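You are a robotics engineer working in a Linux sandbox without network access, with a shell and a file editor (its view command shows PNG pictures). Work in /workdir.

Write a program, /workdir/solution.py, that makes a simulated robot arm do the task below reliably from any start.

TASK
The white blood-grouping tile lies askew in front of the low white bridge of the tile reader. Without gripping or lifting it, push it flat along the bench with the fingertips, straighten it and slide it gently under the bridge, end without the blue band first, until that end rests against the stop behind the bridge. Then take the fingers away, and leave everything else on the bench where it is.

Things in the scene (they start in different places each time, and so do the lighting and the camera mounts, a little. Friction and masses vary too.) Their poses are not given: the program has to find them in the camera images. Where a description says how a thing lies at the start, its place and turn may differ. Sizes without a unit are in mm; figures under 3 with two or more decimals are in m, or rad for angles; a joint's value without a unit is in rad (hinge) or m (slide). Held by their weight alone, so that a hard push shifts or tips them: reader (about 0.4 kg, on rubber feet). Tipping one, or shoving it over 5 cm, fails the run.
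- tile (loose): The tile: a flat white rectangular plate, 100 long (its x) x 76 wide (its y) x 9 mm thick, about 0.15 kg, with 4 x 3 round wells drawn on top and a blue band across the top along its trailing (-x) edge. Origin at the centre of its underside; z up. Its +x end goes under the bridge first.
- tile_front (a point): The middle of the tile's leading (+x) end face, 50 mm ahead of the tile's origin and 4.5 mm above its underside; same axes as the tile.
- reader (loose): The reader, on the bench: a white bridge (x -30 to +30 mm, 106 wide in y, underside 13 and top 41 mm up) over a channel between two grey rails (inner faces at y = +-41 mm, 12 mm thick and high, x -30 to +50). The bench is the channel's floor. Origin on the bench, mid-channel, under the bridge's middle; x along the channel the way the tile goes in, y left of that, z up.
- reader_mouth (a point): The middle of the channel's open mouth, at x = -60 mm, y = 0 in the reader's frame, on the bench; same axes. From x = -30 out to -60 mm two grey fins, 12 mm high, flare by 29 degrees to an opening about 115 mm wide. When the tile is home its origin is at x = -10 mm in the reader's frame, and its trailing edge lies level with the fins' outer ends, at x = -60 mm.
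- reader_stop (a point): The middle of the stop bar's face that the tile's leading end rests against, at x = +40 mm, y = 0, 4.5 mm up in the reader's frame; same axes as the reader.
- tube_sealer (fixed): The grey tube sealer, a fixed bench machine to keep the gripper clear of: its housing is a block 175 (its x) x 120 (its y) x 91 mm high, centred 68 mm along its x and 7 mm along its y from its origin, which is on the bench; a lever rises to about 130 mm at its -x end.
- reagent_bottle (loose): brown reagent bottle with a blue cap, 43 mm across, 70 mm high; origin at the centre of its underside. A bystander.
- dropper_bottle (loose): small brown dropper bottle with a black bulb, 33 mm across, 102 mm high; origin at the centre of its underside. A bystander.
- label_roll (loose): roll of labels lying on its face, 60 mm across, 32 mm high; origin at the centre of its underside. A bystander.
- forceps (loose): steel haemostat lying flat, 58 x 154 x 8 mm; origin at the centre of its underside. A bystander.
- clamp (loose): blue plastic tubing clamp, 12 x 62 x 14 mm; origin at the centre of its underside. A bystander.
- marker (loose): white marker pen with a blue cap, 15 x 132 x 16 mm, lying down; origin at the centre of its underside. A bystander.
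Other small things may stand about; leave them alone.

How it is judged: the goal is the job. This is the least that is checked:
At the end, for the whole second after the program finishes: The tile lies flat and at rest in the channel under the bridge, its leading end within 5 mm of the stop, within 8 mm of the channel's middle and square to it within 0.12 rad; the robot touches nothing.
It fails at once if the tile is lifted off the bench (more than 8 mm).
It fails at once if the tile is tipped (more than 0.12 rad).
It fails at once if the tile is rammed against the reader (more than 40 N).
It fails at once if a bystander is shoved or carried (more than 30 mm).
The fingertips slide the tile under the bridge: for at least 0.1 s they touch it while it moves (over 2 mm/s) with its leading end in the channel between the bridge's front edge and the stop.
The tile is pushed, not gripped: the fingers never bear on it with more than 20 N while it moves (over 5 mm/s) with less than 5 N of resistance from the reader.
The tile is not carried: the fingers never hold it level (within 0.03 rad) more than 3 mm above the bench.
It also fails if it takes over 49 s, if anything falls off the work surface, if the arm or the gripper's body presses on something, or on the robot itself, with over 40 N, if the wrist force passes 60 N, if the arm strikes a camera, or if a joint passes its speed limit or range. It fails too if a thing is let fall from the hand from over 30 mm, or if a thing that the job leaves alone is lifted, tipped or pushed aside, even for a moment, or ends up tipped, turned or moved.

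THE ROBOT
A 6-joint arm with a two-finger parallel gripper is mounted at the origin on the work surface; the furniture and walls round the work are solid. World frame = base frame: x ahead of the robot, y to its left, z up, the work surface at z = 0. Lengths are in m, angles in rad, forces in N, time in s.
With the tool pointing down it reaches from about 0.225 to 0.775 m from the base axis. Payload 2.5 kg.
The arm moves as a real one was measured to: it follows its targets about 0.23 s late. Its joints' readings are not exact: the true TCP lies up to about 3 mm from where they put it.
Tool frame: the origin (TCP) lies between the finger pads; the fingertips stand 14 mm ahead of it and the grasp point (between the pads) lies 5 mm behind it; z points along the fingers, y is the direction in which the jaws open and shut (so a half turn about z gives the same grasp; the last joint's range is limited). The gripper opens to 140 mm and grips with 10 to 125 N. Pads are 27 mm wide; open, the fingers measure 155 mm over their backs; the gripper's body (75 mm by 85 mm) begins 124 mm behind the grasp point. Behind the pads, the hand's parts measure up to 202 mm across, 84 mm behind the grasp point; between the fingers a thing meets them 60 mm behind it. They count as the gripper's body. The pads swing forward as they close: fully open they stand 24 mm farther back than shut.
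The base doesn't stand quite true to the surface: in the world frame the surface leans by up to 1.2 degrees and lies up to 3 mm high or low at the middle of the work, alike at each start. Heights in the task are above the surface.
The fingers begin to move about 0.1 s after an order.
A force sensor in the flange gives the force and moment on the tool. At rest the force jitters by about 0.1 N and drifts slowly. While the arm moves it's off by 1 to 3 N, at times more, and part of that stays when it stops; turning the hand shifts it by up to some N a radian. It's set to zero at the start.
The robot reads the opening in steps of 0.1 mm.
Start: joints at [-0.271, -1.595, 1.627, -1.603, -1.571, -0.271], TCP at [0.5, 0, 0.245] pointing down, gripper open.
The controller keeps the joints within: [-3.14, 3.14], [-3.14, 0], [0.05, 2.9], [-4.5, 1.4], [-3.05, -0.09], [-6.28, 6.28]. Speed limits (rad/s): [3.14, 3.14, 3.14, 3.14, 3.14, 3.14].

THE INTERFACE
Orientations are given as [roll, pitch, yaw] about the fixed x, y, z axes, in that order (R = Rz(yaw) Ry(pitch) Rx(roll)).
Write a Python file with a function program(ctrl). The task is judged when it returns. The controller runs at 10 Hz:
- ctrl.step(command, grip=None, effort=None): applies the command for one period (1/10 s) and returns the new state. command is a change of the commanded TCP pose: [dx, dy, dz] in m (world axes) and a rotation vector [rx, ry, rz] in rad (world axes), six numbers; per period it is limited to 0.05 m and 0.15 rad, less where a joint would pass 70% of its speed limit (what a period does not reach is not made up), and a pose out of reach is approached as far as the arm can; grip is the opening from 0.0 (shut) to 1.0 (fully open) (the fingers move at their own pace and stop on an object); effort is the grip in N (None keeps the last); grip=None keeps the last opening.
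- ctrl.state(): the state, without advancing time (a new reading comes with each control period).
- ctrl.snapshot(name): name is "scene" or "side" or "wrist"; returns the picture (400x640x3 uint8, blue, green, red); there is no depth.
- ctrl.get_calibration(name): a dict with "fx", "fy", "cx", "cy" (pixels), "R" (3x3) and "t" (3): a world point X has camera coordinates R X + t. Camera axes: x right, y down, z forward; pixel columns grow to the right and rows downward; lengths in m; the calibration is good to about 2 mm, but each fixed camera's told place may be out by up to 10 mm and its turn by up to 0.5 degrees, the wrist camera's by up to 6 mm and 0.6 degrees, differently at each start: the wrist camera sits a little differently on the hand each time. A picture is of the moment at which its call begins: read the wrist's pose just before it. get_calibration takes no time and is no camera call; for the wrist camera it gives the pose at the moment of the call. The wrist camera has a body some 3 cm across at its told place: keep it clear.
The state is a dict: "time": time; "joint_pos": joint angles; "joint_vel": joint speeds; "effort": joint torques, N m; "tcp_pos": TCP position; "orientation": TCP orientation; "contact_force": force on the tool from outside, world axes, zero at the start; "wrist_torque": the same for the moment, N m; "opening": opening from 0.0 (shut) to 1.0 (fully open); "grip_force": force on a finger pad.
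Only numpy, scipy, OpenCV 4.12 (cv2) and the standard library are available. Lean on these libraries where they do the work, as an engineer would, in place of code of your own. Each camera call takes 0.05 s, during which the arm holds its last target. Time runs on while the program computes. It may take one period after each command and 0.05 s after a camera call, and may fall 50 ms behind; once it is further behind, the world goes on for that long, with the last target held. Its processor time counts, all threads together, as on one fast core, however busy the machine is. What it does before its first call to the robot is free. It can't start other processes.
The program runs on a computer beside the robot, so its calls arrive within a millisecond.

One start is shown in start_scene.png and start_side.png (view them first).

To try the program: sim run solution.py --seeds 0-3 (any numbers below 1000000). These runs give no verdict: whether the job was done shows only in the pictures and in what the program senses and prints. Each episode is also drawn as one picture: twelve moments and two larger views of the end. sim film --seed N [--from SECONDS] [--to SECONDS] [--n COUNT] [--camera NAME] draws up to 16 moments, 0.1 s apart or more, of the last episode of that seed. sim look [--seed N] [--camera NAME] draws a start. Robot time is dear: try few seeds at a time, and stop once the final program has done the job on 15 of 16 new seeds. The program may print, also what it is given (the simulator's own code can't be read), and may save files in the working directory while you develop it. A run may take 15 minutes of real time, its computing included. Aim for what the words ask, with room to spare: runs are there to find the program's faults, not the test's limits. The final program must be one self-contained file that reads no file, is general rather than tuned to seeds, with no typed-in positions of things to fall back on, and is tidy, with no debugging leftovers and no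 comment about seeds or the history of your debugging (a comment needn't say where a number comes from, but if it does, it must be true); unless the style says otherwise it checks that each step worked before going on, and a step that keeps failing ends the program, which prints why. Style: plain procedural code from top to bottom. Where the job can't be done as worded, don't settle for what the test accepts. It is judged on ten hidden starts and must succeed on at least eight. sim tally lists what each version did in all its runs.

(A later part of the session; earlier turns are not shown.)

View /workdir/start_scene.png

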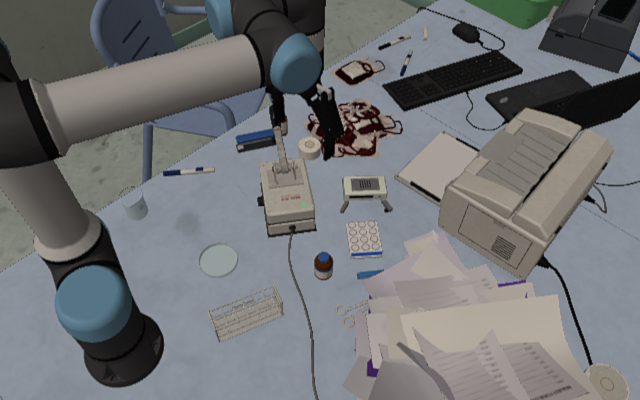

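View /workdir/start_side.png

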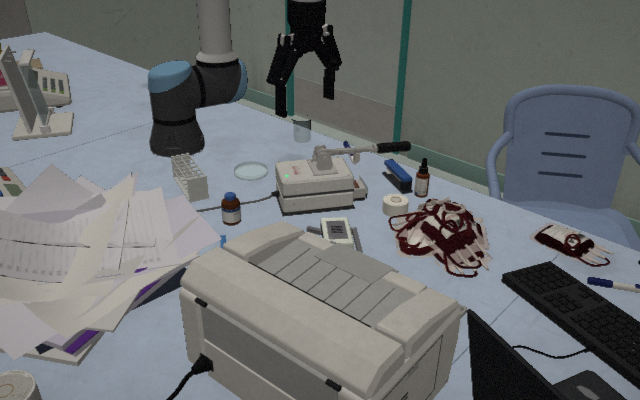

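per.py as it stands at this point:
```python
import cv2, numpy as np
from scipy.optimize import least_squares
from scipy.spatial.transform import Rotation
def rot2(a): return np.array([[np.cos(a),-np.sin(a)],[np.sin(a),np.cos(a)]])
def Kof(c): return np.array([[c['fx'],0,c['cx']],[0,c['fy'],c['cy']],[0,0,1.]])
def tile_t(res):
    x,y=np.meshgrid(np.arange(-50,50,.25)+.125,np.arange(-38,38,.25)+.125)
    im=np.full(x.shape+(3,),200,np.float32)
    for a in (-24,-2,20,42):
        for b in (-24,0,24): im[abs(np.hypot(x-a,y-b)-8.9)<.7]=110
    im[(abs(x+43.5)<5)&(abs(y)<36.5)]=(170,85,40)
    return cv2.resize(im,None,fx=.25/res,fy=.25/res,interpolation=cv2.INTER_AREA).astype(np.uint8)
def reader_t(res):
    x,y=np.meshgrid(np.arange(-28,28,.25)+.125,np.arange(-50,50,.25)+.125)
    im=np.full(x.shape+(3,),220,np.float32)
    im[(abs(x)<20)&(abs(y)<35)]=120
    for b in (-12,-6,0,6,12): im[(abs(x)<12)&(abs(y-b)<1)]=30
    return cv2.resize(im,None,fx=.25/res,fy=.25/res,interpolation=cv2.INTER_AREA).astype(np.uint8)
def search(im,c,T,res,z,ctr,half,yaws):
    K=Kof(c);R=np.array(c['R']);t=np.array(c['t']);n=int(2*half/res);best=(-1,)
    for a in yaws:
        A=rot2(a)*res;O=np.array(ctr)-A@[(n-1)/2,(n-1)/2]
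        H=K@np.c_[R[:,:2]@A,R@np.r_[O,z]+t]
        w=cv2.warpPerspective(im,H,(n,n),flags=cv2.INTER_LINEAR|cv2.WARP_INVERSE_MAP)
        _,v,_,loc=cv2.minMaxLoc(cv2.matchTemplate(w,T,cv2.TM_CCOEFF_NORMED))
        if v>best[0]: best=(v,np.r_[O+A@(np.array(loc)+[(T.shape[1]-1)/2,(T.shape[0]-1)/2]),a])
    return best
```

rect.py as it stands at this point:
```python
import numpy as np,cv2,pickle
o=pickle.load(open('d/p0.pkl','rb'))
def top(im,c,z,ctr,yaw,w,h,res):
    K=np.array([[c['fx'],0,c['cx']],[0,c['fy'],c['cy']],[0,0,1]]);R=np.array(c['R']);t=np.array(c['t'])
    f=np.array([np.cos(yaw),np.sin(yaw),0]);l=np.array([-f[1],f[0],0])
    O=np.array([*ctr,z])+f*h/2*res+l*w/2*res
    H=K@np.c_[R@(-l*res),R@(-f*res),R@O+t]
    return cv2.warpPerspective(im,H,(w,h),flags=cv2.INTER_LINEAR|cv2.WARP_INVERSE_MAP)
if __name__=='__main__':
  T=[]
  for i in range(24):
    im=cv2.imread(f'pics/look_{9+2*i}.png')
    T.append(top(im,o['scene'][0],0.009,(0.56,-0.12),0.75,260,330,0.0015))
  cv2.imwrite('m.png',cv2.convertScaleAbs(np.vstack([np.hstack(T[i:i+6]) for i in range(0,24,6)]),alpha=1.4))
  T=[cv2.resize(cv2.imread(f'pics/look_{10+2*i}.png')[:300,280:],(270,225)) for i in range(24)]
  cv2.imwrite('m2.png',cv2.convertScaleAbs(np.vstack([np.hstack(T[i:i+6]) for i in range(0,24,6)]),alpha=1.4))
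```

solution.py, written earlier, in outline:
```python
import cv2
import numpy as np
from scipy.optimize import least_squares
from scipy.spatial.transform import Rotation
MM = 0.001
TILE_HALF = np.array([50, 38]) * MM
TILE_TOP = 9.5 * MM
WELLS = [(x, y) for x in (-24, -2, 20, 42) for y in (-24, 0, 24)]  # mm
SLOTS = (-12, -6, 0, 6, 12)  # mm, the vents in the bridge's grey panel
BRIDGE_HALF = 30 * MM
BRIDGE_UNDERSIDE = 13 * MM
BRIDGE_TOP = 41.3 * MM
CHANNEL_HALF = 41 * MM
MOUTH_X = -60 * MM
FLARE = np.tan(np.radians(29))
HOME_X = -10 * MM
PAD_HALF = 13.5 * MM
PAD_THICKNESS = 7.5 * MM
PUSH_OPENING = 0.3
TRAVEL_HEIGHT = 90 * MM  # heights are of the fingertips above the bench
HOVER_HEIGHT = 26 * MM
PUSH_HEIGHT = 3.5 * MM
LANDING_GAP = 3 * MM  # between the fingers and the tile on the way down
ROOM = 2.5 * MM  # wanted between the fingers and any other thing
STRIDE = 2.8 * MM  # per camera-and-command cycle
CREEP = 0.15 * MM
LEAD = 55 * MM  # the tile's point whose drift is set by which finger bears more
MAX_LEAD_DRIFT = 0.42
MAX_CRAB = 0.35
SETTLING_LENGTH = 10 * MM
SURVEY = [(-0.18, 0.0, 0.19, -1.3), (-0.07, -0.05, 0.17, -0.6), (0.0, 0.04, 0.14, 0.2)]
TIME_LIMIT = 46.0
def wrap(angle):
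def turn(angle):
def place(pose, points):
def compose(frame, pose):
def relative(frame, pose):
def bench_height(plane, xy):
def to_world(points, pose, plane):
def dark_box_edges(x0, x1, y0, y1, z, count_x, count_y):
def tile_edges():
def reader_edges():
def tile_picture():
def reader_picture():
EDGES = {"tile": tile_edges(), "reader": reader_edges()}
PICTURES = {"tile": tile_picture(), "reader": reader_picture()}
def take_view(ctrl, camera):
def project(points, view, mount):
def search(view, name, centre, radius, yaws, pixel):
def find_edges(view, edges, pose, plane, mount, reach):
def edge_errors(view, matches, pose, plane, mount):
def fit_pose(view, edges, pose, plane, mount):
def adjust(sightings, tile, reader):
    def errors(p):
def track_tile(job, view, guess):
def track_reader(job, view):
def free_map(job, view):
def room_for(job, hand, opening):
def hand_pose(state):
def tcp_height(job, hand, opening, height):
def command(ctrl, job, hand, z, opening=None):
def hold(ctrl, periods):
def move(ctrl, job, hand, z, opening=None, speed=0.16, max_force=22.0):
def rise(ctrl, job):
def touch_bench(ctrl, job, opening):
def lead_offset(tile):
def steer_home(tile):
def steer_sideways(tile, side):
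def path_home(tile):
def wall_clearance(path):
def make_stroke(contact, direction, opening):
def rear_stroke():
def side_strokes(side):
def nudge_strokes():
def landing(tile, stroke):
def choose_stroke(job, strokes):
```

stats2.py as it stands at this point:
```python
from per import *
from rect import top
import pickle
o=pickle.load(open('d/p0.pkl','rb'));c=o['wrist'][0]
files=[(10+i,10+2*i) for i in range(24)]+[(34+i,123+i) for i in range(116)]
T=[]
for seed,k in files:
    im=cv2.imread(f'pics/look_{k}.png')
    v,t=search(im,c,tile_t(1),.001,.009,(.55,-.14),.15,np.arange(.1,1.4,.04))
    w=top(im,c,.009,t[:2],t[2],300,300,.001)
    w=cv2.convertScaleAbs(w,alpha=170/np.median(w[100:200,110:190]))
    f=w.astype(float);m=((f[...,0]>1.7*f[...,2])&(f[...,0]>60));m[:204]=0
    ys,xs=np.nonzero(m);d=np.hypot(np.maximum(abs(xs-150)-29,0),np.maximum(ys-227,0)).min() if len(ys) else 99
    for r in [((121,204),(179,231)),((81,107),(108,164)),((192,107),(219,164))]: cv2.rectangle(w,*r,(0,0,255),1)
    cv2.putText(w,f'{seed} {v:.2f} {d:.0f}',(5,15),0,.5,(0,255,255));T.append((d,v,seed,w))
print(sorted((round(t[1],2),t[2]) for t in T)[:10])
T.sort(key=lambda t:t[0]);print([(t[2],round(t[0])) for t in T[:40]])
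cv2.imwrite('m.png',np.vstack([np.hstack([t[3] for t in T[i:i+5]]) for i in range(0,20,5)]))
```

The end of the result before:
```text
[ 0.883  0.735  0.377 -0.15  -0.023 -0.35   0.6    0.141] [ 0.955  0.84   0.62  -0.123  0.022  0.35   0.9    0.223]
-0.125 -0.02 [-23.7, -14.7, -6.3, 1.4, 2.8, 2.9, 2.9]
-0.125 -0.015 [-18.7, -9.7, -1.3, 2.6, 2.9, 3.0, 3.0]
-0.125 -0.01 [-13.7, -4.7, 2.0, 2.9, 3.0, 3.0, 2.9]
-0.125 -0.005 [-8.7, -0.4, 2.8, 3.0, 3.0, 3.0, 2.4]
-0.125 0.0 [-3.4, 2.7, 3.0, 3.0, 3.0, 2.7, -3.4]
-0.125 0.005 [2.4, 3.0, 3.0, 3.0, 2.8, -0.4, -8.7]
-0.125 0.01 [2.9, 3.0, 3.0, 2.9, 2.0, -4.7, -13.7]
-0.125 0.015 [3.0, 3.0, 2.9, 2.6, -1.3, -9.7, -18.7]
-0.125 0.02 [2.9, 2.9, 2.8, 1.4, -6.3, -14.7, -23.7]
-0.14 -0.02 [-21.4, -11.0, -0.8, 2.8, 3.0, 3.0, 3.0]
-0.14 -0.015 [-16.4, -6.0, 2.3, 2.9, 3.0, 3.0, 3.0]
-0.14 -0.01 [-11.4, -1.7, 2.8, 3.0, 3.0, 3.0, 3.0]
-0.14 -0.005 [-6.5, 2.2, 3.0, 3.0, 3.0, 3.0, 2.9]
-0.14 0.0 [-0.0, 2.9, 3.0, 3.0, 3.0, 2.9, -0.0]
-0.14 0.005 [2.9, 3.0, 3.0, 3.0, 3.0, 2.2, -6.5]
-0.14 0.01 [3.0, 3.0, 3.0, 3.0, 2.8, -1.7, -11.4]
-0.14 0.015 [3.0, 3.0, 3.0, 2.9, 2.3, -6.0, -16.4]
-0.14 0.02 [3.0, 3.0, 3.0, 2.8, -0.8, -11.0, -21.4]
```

```bash
cd /workdir; (cat solution.py; echo VERBOSE=True; cat dbg_tail.py) > dbg.py; time sim run dbg.py --seeds 0
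```

```text
seed 0: ran (31.72 s, 0.28 s of it while the program computed)
  peaks (forces smoothed over 0.04 s; joint_speed as a share of its limit): {'wrist_N': 10.42, 'joint_speed': 0.45}
  printed:
    sightings [('tile', 296, 0.19), ('tile', 296, 0.2), ('reader', 126, 0.14), ('tile', 294, 0.17), ('reader', 126, 0.14)]
    plane 1.234667334332808 [20.09  0.68] mount [ -7.7  -13.03   3.6    6.     1.02   0.26] reader [670.86 -56.81  69.15] tile rel [-133.35   14.6    13.72]
    t=4.5 land [  15.     51.5  -157.08] tile [-133.35   14.6    13.72] room 12.0 wall -1.3 touch 0.0
        [  11.78 -133.28   15.29   13.71   -0.04    0.29   -0.05    5.13    1.09   -0.05    0.      0.      0.      0.2 ]
        [  11.93 -133.25   15.16   13.72   -0.03    0.08   -0.13    4.65    0.85   -0.17    0.      0.      0.      0.2 ]
        [  12.07 -132.77   14.15   13.62    0.09   -0.13   -0.99    4.35    1.21   -0.75    0.      0.      0.      0.34]
        [  12.22 -132.52   12.43   12.09    0.07   -0.13   -1.02    4.18    0.99   -0.23    0.      0.      0.      0.03]
        [  12.38 -132.59    9.73   10.36    0.07   -0.13   -1.      4.16    0.91   -0.67    0.27    0.72   -0.07    0.  ]
        [  12.53 -132.4     7.75    8.52    0.08   -0.13   -1.02    4.17    1.47   -0.58    0.28    0.72   -0.11    0.  ]
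        [  12.68 -132.22    5.85    6.43    0.07   -0.14   -1.01    4.81    0.77   -0.75    0.27    0.69   -0.09    0.01]
        [  12.82 -132.08    3.9     4.3     0.07   -0.12   -1.03    5.14    1.35   -0.47    0.27    0.67   -0.1     0.02]
        [  12.97 -131.96    1.97    2.2     0.06   -0.12   -1.01    5.92    1.48   -0.14    0.23    0.64   -0.13    0.  ]
        [  13.82 -131.9     0.22    0.08   -0.03    2.28   -1.02    5.9     1.43   -0.21    0.3     0.64   -0.01    0.59]
      pushed to t=13.8 tile [-131.9     0.22    0.08] slip min [ 0.06 -0.14 -1.03] max [ 0.09 -0.12 -0.99] wall inf dF [1.19 0.34 0.21] reader [ 0.3   0.64 -0.01] pred 0.6
    t=14.7 land [-63.5   0.    0. ] tile [-131.9     0.22    0.08] room 20.8 wall 3.0 touch 0.0
        [  19.82 -132.36    0.76    0.16   -0.44   -0.12   -0.02   -4.65    2.79   -0.01    0.3     0.64   -0.01    0.13]
        [  19.98 -132.3     0.78    0.24   -0.1    -0.1    -0.1    -5.23    2.44    0.18    0.3     0.64   -0.01    0.34]
        [  20.12 -130.91    1.15    1.16    0.09    0.02   -1.05   -5.02    2.8     0.08    0.3     0.64   -0.01    0.53]
        [  20.27 -128.49    1.02    1.1     0.08    0.01   -1.05   -5.27    2.1    -0.67    0.3     0.64   -0.01    0.01]
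        [  20.43 -125.8     0.81    0.92    0.09    0.01   -1.05   -4.8     2.36   -0.81    0.3     0.64   -0.01    0.01]
        [  20.57 -123.03    0.62    0.7     0.08   -0.     -1.04   -4.69    2.49   -0.41    0.3     0.64   -0.01    0.02]
        [  20.73 -120.24    0.46    0.52    0.08    0.02   -1.05   -4.89    3.05   -0.98    0.3     0.64   -0.01    0.01]
        [  20.88 -117.44    0.33    0.37    0.09    0.01   -1.04   -5.11    2.27   -0.43    0.3     0.64   -0.01    0.01]
        [  21.02 -114.65    0.25    0.28    0.08   -0.01   -1.06   -4.93    3.1    -0.37    0.3     0.64   -0.01    0.04]
        [  21.18 -111.85    0.18    0.2     0.08    0.     -1.05   -5.2     2.66   -0.12    0.3     0.64   -0.01    0.02]
        [  21.32 -109.04    0.13    0.13    0.09    0.01   -1.04   -4.95    2.77   -0.56    0.3     0.64   -0.01    0.01]
        [  21.48 -106.25    0.09    0.1     0.08    0.01   -1.05   -4.98    2.91   -0.46    0.3     0.64   -0.01    0.  ]
        [  21.62 -103.45    0.07    0.06    0.08   -0.     -1.04   -4.81    2.45   -0.75    0.3     0.64   -0.01    0.01]
        [  21.77 -100.65    0.06    0.04    0.09    0.01   -1.04   -4.27    2.91   -0.54    0.3     0.64   -0.01    0.01]
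        [ 21.93 -97.85   0.04   0.03   0.1    0.01  -1.04  -4.59   2.81   0.42   0.3    0.64  -0.01   0.01]
        [ 22.07 -95.05   0.03   0.02   0.08  -0.    -1.04  -5.09   2.52  -0.15   0.3    0.64  -0.01   0.02]
        [ 22.23 -92.25   0.03   0.02   0.09   0.01  -1.04  -4.77   2.77  -0.73   0.3    0.64  -0.01   0.01]
        [ 22.38 -89.45   0.02   0.01   0.09   0.    -1.04  -4.26   3.22  -0.26   0.3    0.64  -0.01   0.01]
        [ 22.52 -86.65   0.02   0.01   0.09   0.01  -1.05  -4.65   2.71  -0.56   0.3    0.64  -0.01   0.  ]
        [ 22.68 -83.85   0.02   0.     0.1   -0.    -1.04  -5.45   2.24  -0.8    0.3    0.64  -0.01   0.01]
        [ 22.82 -81.06   0.02   0.01   0.1    0.01  -1.05  -3.99   3.4   -0.73   0.3    0.64  -0.01   0.  ]
        [ 22.98 -78.27   0.02   0.     0.11   0.    -1.04  -5.3    2.79  -0.54   0.3    0.64  -0.01   0.01]
        [ 23.12 -75.47   0.01  -0.02   0.11   0.    -1.02  -5.22   2.82   0.09   0.3    0.64  -0.01   0.01]
        [ 23.27 -72.67   0.01  -0.02   0.11  -0.    -1.03  -5.01   3.06  -0.83   0.3    0.64  -0.01   0.01]
        [ 23.43 -69.87   0.01  -0.03   0.11  -0.03  -1.01  -4.69   2.66  -0.23   0.3    0.64  -0.01   0.02]
        [ 23.57 -67.07   0.01  -0.02   0.11  -0.01  -1.02  -4.71   2.09  -0.61   0.3    0.64  -0.01   0.02]
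        [ 23.73 -64.28   0.01  -0.04   0.11  -0.02  -1.    -5.31   2.57  -0.17   0.3    0.64  -0.01   0.01]
        [ 23.88 -61.48   0.    -0.02   0.12  -0.02  -1.01  -4.97   2.55   0.1    0.3    0.64  -0.01   0.01]
        [ 24.02 -58.7    0.    -0.02   0.14  -0.01  -1.01  -4.63   3.03  -1.04   0.3    0.64  -0.01   0.02]
        [ 24.18 -55.9    0.01  -0.01   0.14  -0.    -1.01  -4.88   2.58  -0.27   0.3    0.64  -0.01   0.01]
        [ 24.32 -53.1    0.01  -0.02   0.14  -0.02  -0.99  -5.19   2.32   0.55   0.3    0.64  -0.01   0.01]
        [ 24.48 -50.3   -0.    -0.04   0.13  -0.01  -0.98  -5.56   3.    -0.39   0.3    0.64  -0.01   0.01]
        [ 24.62 -47.5    0.01  -0.04   0.14  -0.01  -0.98  -4.5    2.55  -0.13   0.3    0.64  -0.01   0.  ]
        [ 24.77 -44.7    0.    -0.05   0.13  -0.05  -0.96  -5.28   3.21  -0.42   0.3    0.64  -0.01   0.02]
        [ 24.93 -41.9    0.    -0.04   0.12  -0.03  -0.96  -4.98   2.98  -0.65   0.3    0.64  -0.01   0.02]
        [ 25.07 -39.11   0.    -0.04   0.14  -0.03  -0.95  -4.76   2.48  -0.71   0.3    0.64  -0.01   0.01]
        [ 25.23 -36.32   0.    -0.04   0.14  -0.04  -0.95  -5.07   2.1   -0.59   0.3    0.64  -0.01   0.01]
        [ 25.38 -33.52  -0.01  -0.04   0.16  -0.04  -0.94  -5.     2.45  -0.26   0.3    0.64  -0.01   0.02]
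        [ 25.52 -29.95  -0.07   0.17   0.15  -0.04  -0.94  -4.96   2.42  -0.56  -0.47   0.64  -0.21   0.01]
        [ 25.68 -27.09   0.    -0.03   0.15  -0.05  -0.92  -5.04   2.82  -0.22  -0.52   0.62  -0.03   0.  ]
        [ 25.82 -24.44  -0.02   0.15   0.15  -0.04  -0.92  -5.3    2.76  -0.44  -0.37   0.6   -0.23   0.01]
        [ 25.98 -21.51   0.02   0.04   0.15  -0.05  -0.91  -5.34   2.92   0.17  -0.5    0.59  -0.13   0.  ]
        [ 26.12 -18.75   0.03   0.01   0.17  -0.05  -0.9   -4.72   2.06  -0.24  -0.5    0.57  -0.14   0.03]
        [ 26.27 -16.48   0.02   0.1    0.16  -0.04  -0.87  -5.35   2.84  -0.78  -0.39   0.54  -0.26   0.02]
        [ 26.43 -14.61   0.08  -0.2    0.17  -0.04  -0.89  -5.4    2.25  -0.68  -0.48   0.54   0.05   0.02]
        [ 26.57 -13.46   0.09   0.09   0.18  -0.04  -0.9   -5.12   2.45  -0.37  -0.4    0.48  -0.24   0.01]
        [ 26.73 -12.64   0.08   0.08   0.18  -0.05  -0.88  -5.25   2.53  -0.47  -0.4    0.5   -0.24   0.  ]
        [ 26.88 -12.03   0.17  -0.44   0.15  -0.05  -0.9   -5.35   2.41  -0.47  -0.46   0.48   0.29   0.03]
        [ 27.02 -11.7    0.14  -0.26   0.16  -0.04  -0.9   -5.25   2.39  -0.56  -0.42   0.48   0.12   0.01]
        [ 27.18 -11.43   0.07   0.02   0.18  -0.    -0.88  -4.87   2.48  -0.59  -0.46   0.48  -0.18   0.06]
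        [ 27.32 -11.3    0.1   -0.17   0.16  -0.02  -0.88  -4.34   2.45  -0.53  -0.42   0.48   0.01   0.03]
        [ 27.48 -11.07   0.07  -0.01   0.16  -0.02  -0.87  -4.79   2.87  -0.53  -0.49   0.47  -0.16   0.01]
        [ 27.62 -10.98   0.07  -0.05   0.17  -0.04  -0.89  -4.74   2.46  -0.35  -0.44   0.49  -0.1    0.03]
        [ 27.77 -10.8    0.07  -0.08   0.17  -0.02  -0.88  -4.97   2.65  -0.68  -0.47   0.49  -0.07   0.03]
        [ 27.93 -10.63   0.06   0.01   0.16  -0.03  -0.87  -5.15   2.7   -0.48  -0.48   0.48  -0.17   0.02]
        [ 28.07 -10.5    0.08  -0.2    0.16  -0.03  -0.87  -5.     2.78  -0.02  -0.46   0.49   0.04   0.  ]
        [ 28.23 -10.37   0.08  -0.15   0.16  -0.03  -0.87  -5.04   2.82  -0.51  -0.45   0.48  -0.01   0.  ]
        [ 28.38 -10.2    0.05   0.01   0.18  -0.02  -0.88  -4.79   2.48  -0.26  -0.46   0.49  -0.16   0.02]
        [ 28.52 -10.07   0.07  -0.18   0.17  -0.02  -0.87  -5.25   2.69  -0.33  -0.47   0.49   0.01   0.01]
        [ 28.68 -10.04   0.05  -0.04   0.18  -0.02  -0.86  -5.88   2.87   0.22  -0.45   0.48  -0.14   0.02]
        [ 28.82 -10.04   0.03  -0.02   0.2   -0.04  -0.84  -7.04   3.51   0.47  -0.42   0.48  -0.18   0.02]
        [ 29.27 -10.02   0.14  -0.35  -1.9    0.04  -0.94  -4.38   2.41  -0.28  -0.42   0.42   0.26   0.9 ]
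      pushed to t=29.3 tile [-10.02   0.14  -0.35] slip min [ 0.08 -0.05 -1.06] max [ 0.2   0.02 -0.84] wall 2.8 dF [-2.06  0.81  0.8 ] reader [-0.42  0.42  0.26] pred 0.9
    Tile home: 0.0 mm from the stop, 0.1 mm off the middle, -0.004 rad off square.
    saved 0 touch 3.6403595116484694e-05
seed 0 drawn, picture: /workdir/pics/film_3_0.png
1 run

real	0m42.310s
user	0m0.015s
sys	0m0.014s
```

View /workdir/pics/film_3_0.png

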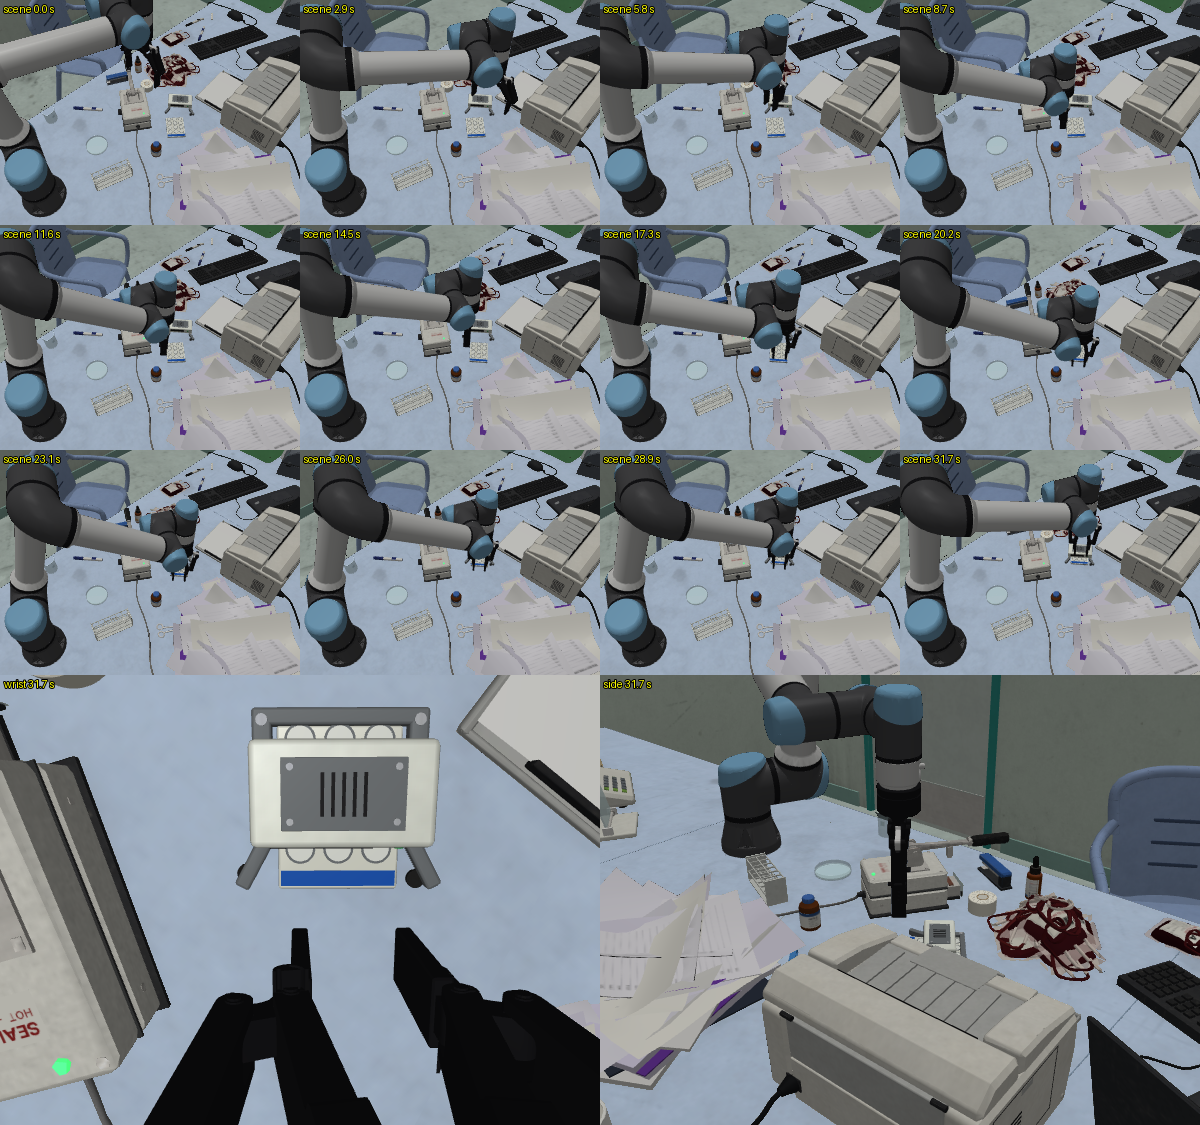

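```bash
cd /workdir; cat > vw.py <<'E'
import solution as S,pickle,cv2,numpy as np,sys
rows=[]
for k in sys.argv[1:]:
    V,job,L=pickle.load(open(f'd/run{k}.pkl','rb'))
    r=[]
    for s,v in V[2:5]:
        v['red']=cv2.GaussianBlur(v['image'][...,2].astype(np.float32),(0,0),.7)
        j=dict(job);j['tile']=S.compose(job['reader'],np.array(L[0][1:4])/[1000,1000,100])
        d=S.free_map(j,v);im=cv2.convertScaleAbs(v['image'],alpha=1.3);im[d==0,2]=255;r.append(im)
    rows.append(np.hstack(r))
cv2.imwrite('m.png',np.vstack(rows))
E
python3 vw.py 0
```

View /workdir/m.png

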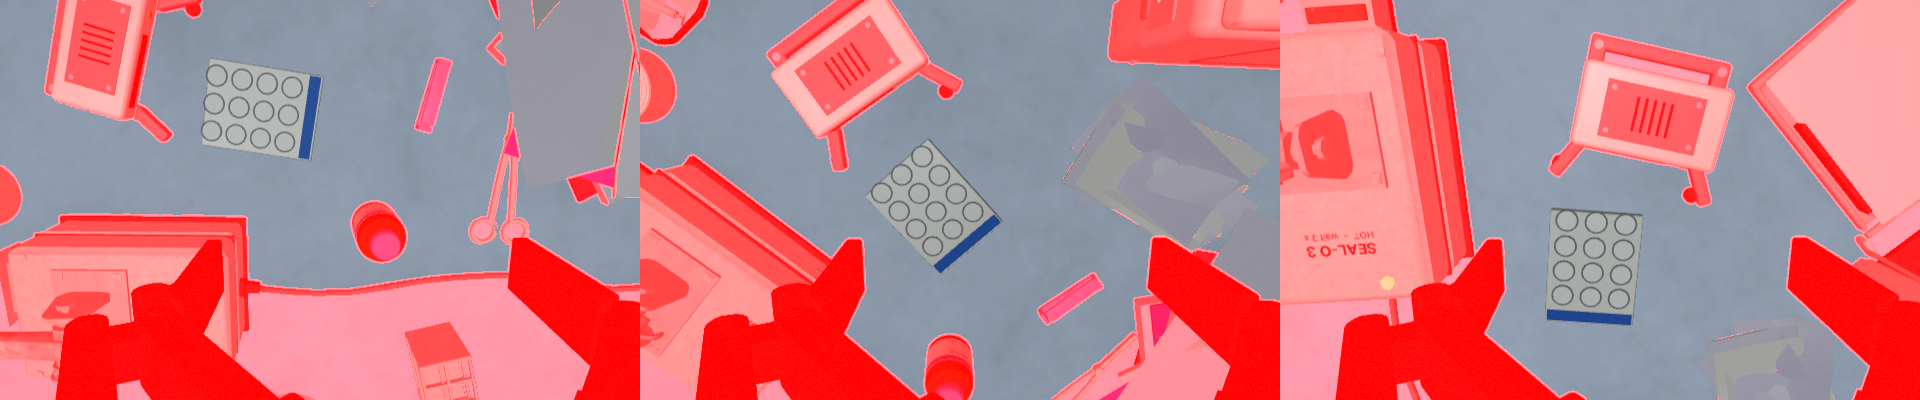

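```bash
cd /workdir; sed -i 's/^SURVEY = .*/SURVEY = [(-0.175, -0.025, 0.2, -1.45), (-0.04, -0.055, 0.18, -0.6), (0.0, 0.04, 0.14, 0.2)]/' solution.py
cat > dbg_touch.py <<'E'
_sh=slide_home
def slide_home(ctrl,job):
    _sh(ctrl,job);t=job['touch'];print('time',ctrl.state()['time']);touch_bench(ctrl,job,PUSH_OPENING);print('END TOUCH diff mm',(job['touch']-t)*1000)
E
(cat solution.py; echo VERBOSE=False; cat dbg_tail.py dbg_touch.py) > dbg.py; for s in 102 61 73 39; do sim run dbg.py --seeds $s; done
```

```text
seed 102: ran (31.63 s, 0.28 s of it while the program computed)
  peaks (forces smoothed over 0.04 s; joint_speed as a share of its limit): {'wrist_N': 11.84, 'joint_speed': 0.41}
  printed:
    sightings [('tile', 294, 0.22), ('reader', 126, 0.17), ('tile', 296, 0.23), ('reader', 126, 0.11), ('tile', 296, 0.18), ('reader', 126, 0.19)]
    plane -5.128466627271989 [16.33  0.84] mount [-3.19  4.35  6.37 -0.23 -3.83 -0.65] reader [640.97 -79.23  75.1 ] tile rel [-135.55   -3.51    3.94]
    t=4.8 land [ -57.5     0.   -157.08] tile [-135.55   -3.51    3.94] room 2.8 wall 3.0 touch 0.0
      pushed to t=12.5 tile [-124.2    -1.74    4.82] slip min [-0.03 -0.09 -0.94] max [ 0.02 -0.02 -0.3 ] wall inf dF [0.2  0.01 0.1 ] reader [0. 0. 0.] pred 0.6
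    t=13.4 land [-63.5   0.    0. ] tile [-124.2    -1.74    4.82] room 4.5 wall 3.0 touch 5.7
      pushed to t=27.8 tile [-10.2   -0.     0.28] slip min [-0.06  0.08 -0.96] max [ 0.    0.14 -0.9 ] wall 2.9 dF [-1.98  0.22  1.35] reader [-0.17 -0.11 -0.2 ] pred 1.2
    Tile home: 0.2 mm from the stop, -0.0 mm off the middle, 0.003 rad off square.
    time 27.8333
    END TOUCH diff mm 0.5419976562999769
    saved 1 touch 0.006204663799337854
seed 102 drawn, picture: /workdir/pics/film_4_102.png
1 run
seed 61: ran (6.44 s, 0.09 s of it while the program computed)
  peaks (forces smoothed over 0.04 s; joint_speed as a share of its limit): {'wrist_N': 0.66, 'joint_speed': 0.34}
  printed:
    sightings [('tile', 287, 0.22), ('reader', 126, 0.15), ('tile', 295, 0.24), ('reader', 126, 0.21), ('tile', 290, 0.21), ('reader', 126, 0.24)]
    plane -1.311928172794628 [19.28  7.71] mount [-8.83  2.37 12.68 -1.92 -0.41 -0.11] reader [645.74 -55.7   84.53] tile rel [-139.89   18.24   26.56]
    Stopped: there is no room for the fingers beside the tile.
    saved 2 touch None
seed 61 drawn, picture: /workdir/pics/film_5_61.png
1 run
seed 73: ran (34.3 s, 0.3 s of it while the program computed)
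  peaks (forces smoothed over 0.04 s; joint_speed as a share of its limit): {'wrist_N': 8.53, 'joint_speed': 0.43}
  printed:
    sightings [('tile', 295, 0.19), ('reader', 126, 0.15), ('tile', 291, 0.22), ('reader', 126, 0.13), ('tile', 290, 0.2), ('reader', 126, 0.15)]
    plane 1.5387115296704308 [18.04  2.51] mount [-2.8  -9.22  9.    1.08 -4.01 -0.64] reader [668.18 -34.46  90.15] tile rel [-143.88  -20.62  -19.77]
    t=4.8 land [ 15.   -51.5  157.08] tile [-143.88  -20.62  -19.77] room 6.4 wall -10.6 touch 0.0
      pushed to t=14.1 tile [-141.95   -0.13   -0.03] slip min [-0.19  0.3  -0.74] max [-0.17  0.42 -0.38] wall inf dF [-0.39  0.07  0.38] reader [0. 0. 0.] pred 0.5
    t=14.9 land [-63.5   0.    0. ] tile [-141.95   -0.13   -0.03] room 13.8 wall 3.0 touch -0.3
      pushed to t=30.2 tile [-9.95  0.2   0.32] slip min [ 0.24  0.11 -1.08] max [ 0.37  0.17 -0.7 ] wall 2.6 dF [-1.69  0.19  0.46] reader [-0.39 -0.3  -0.17] pred 1.0
    Tile home: -0.1 mm from the stop, 0.2 mm off the middle, 0.003 rad off square.
    time 30.3
    END TOUCH diff mm -0.17113961789538834
    saved 3 touch -0.00044013214728732923
seed 73 drawn, picture: /workdir/pics/film_6_73.png
1 run
seed 39: ran (24.78 s, 0.23 s of it while the program computed)
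  peaks (forces smoothed over 0.04 s; joint_speed as a share of its limit): {'wrist_N': 7.15, 'joint_speed': 0.34}
  printed:
    sightings [('tile', 292, 0.23), ('reader', 126, 0.21), ('tile', 288, 0.24), ('reader', 126, 0.21), ('tile', 290, 0.18), ('reader', 126, 0.14)]
    plane 0.39177718679543444 [16.6   2.78] mount [-7.98 -0.88  5.84  3.76 -4.27 -0.67] reader [640.71 -52.88  75.39] tile rel [-137.4     9.75  -16.31]
    t=4.8 land [-63.5   0.    0. ] tile [-137.4     9.75  -16.31] room 5.5 wall 3.0 touch 0.0
      pushed to t=20.8 tile [-9.98  0.05  0.01] slip min [ 0.12  0.06 -1.07] max [ 0.25  0.19 -0.83] wall 2.8 dF [-1.71  0.14  0.6 ] reader [-0.32 -0.25 -0.24] pred 1.0
    Tile home: -0.0 mm from the stop, 0.1 mm off the middle, 0.000 rad off square.
    time 20.8833
    END TOUCH diff mm 0.04268478058072622
    saved 4 touch 0.0007773697274368677
seed 39 drawn, picture: /workdir/pics/film_7_39.png
1 run
```

```bash
cd /workdir; sed -i "s/j\['tile'\]=S.compose.*/j['tile']=S.compose(job['reader'],np.array(L[0][1:4])\/[1000,1000,100]) if L else job['tile']/" vw.py
python3 - <<'E'
import pickle
V,job,L=pickle.load(open('d/run2.pkl','rb'));print(len(V),job.keys())
E
sed -i "s/^_land=land/_sv=survey\ndef survey(ctrl,job,r):\n    C['job']=job;_sv(ctrl,job,r)\n_land=land/" dbg_tail.py
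cat > o2.py <<'E'
import solution as S,pickle,cv2,numpy as np
V,job,L=pickle.load(open('d/run2.pkl','rb'))
vs=[v for s,v in V[2:5]];sg=[];poses={'reader':np.array([.6457,-.0557,.845])};poses['tile']=S.compose(poses['reader'],np.array([-.14,.018,.266]))
for v in vs:
    v['red']=cv2.GaussianBlur(v['image'][...,2].astype(np.float32),(0,0),.7)
    for n in poses:
        sc,p=S.search(v,n,poses[n][:2],.03,poses[n][2]+np.arange(-.12,.121,.03),.001);p,m=S.fit_pose(v,S.EDGES[n],p,np.zeros(3),np.zeros(6));sg.append((n,v,m))
job=S.adjust(sg,poses['tile'],poses['reader']);job['free']=[(v,S.free_map(job,v)) for v in vs]
print([S.room_for(job,S.landing(job['tile'],s),.3) for s in S.side_strokes(1)])
h=S.landing(job['tile'],S.side_strokes(1)[0]);r=[]
for v,d in job['free']:
    im=cv2.convertScaleAbs(v['image'],alpha=1.3);im[d==0,2]=255
    P=np.array([(x,s*(21+y),z) for z,y in [(3,7.5),(45,9),(70,30)] for s in (-1,1) for x in(-13.5,13.5)])/1000
    for q in S.project(S.to_world(P,h,job['plane']),v,job['mount'])[0]: cv2.circle(im,tuple(q.astype(int).tolist()),2,(0,255,0),-1)
    r.append(im)
cv2.imwrite('m.png',np.hstack(r))
E
python3 o2.py
```

View /workdir/m.png

```text
7 dict_keys([])
[np.float64(0.0), np.float64(0.0), np.float64(0.0), np.float64(0.0)]
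```

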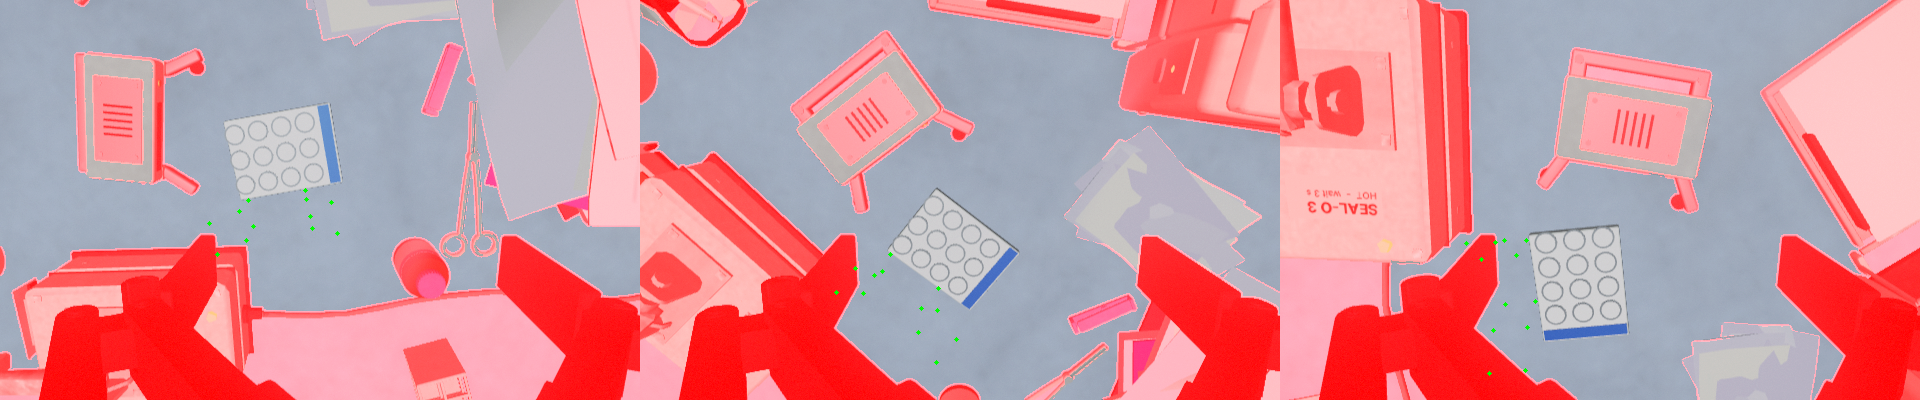

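```bash
cd /workdir; cat > stats3.py <<'E'
from per import *
from rect import top
import pickle
o=pickle.load(open('d/p0.pkl','rb'));c=o['wrist'][0]
files=[(10+i,10+2*i) for i in range(24)]+[(34+i,123+i) for i in range(116)]
T=[]
for seed,k in files:
    im=cv2.imread(f'pics/look_{k}.png')
    v,t=search(im,c,tile_t(1),.001,.009,(.55,-.14),.15,np.arange(.1,1.4,.04))
    if v<.7: continue
    w=top(im,c,.003,t[:2],t[2],360,300,.001)
    w=cv2.convertScaleAbs(w,alpha=170/np.median(w[100:200,140:220]))
    m=(w.max(2)<70)&(w.max(2)>0);m[:,105:]=0;m[200:]=0;m[:60]=0
    ys,xs=np.nonzero(m);d=np.hypot(np.maximum(abs(ys-135)-65,0),np.maximum(106-xs,0)).min() if len(ys) else 99
    cv2.rectangle(w,(106,70),(144,200),(0,0,255),1);cv2.rectangle(w,(112,107),(139,164),(0,0,255),1)
    cv2.putText(w,f'{seed} {d:.0f}',(150,15),0,.5,(0,255,255));T.append((d,v,seed,w))
T.sort(key=lambda t:t[0]);print([(t[2],round(t[0])) for t in T[:40]])
cv2.imwrite('m.png',np.vstack([np.hstack([t[3] for t in T[i:i+4]]) for i in range(0,12,4)]))
E
python3 stats3.py
```

View /workdir/m.png

```text
[(13, 2), (37, 2), (65, 2), (67, 2), (74, 2), (85, 2), (92, 2), (104, 2), (106, 2), (136, 2), (137, 2), (138, 2), (140, 2), (97, 2), (100, 3), (122, 3), (117, 3), (15, 4), (76, 4), (144, 4), (21, 5), (23, 5), (24, 5), (112, 5), (46, 6), (81, 6), (64, 6), (109, 6), (87, 6), (72, 8), (90, 8), (19, 8), (55, 8), (83, 8), (96, 8), (29, 8), (119, 8), (38, 8), (105, 9), (52, 9)]
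```

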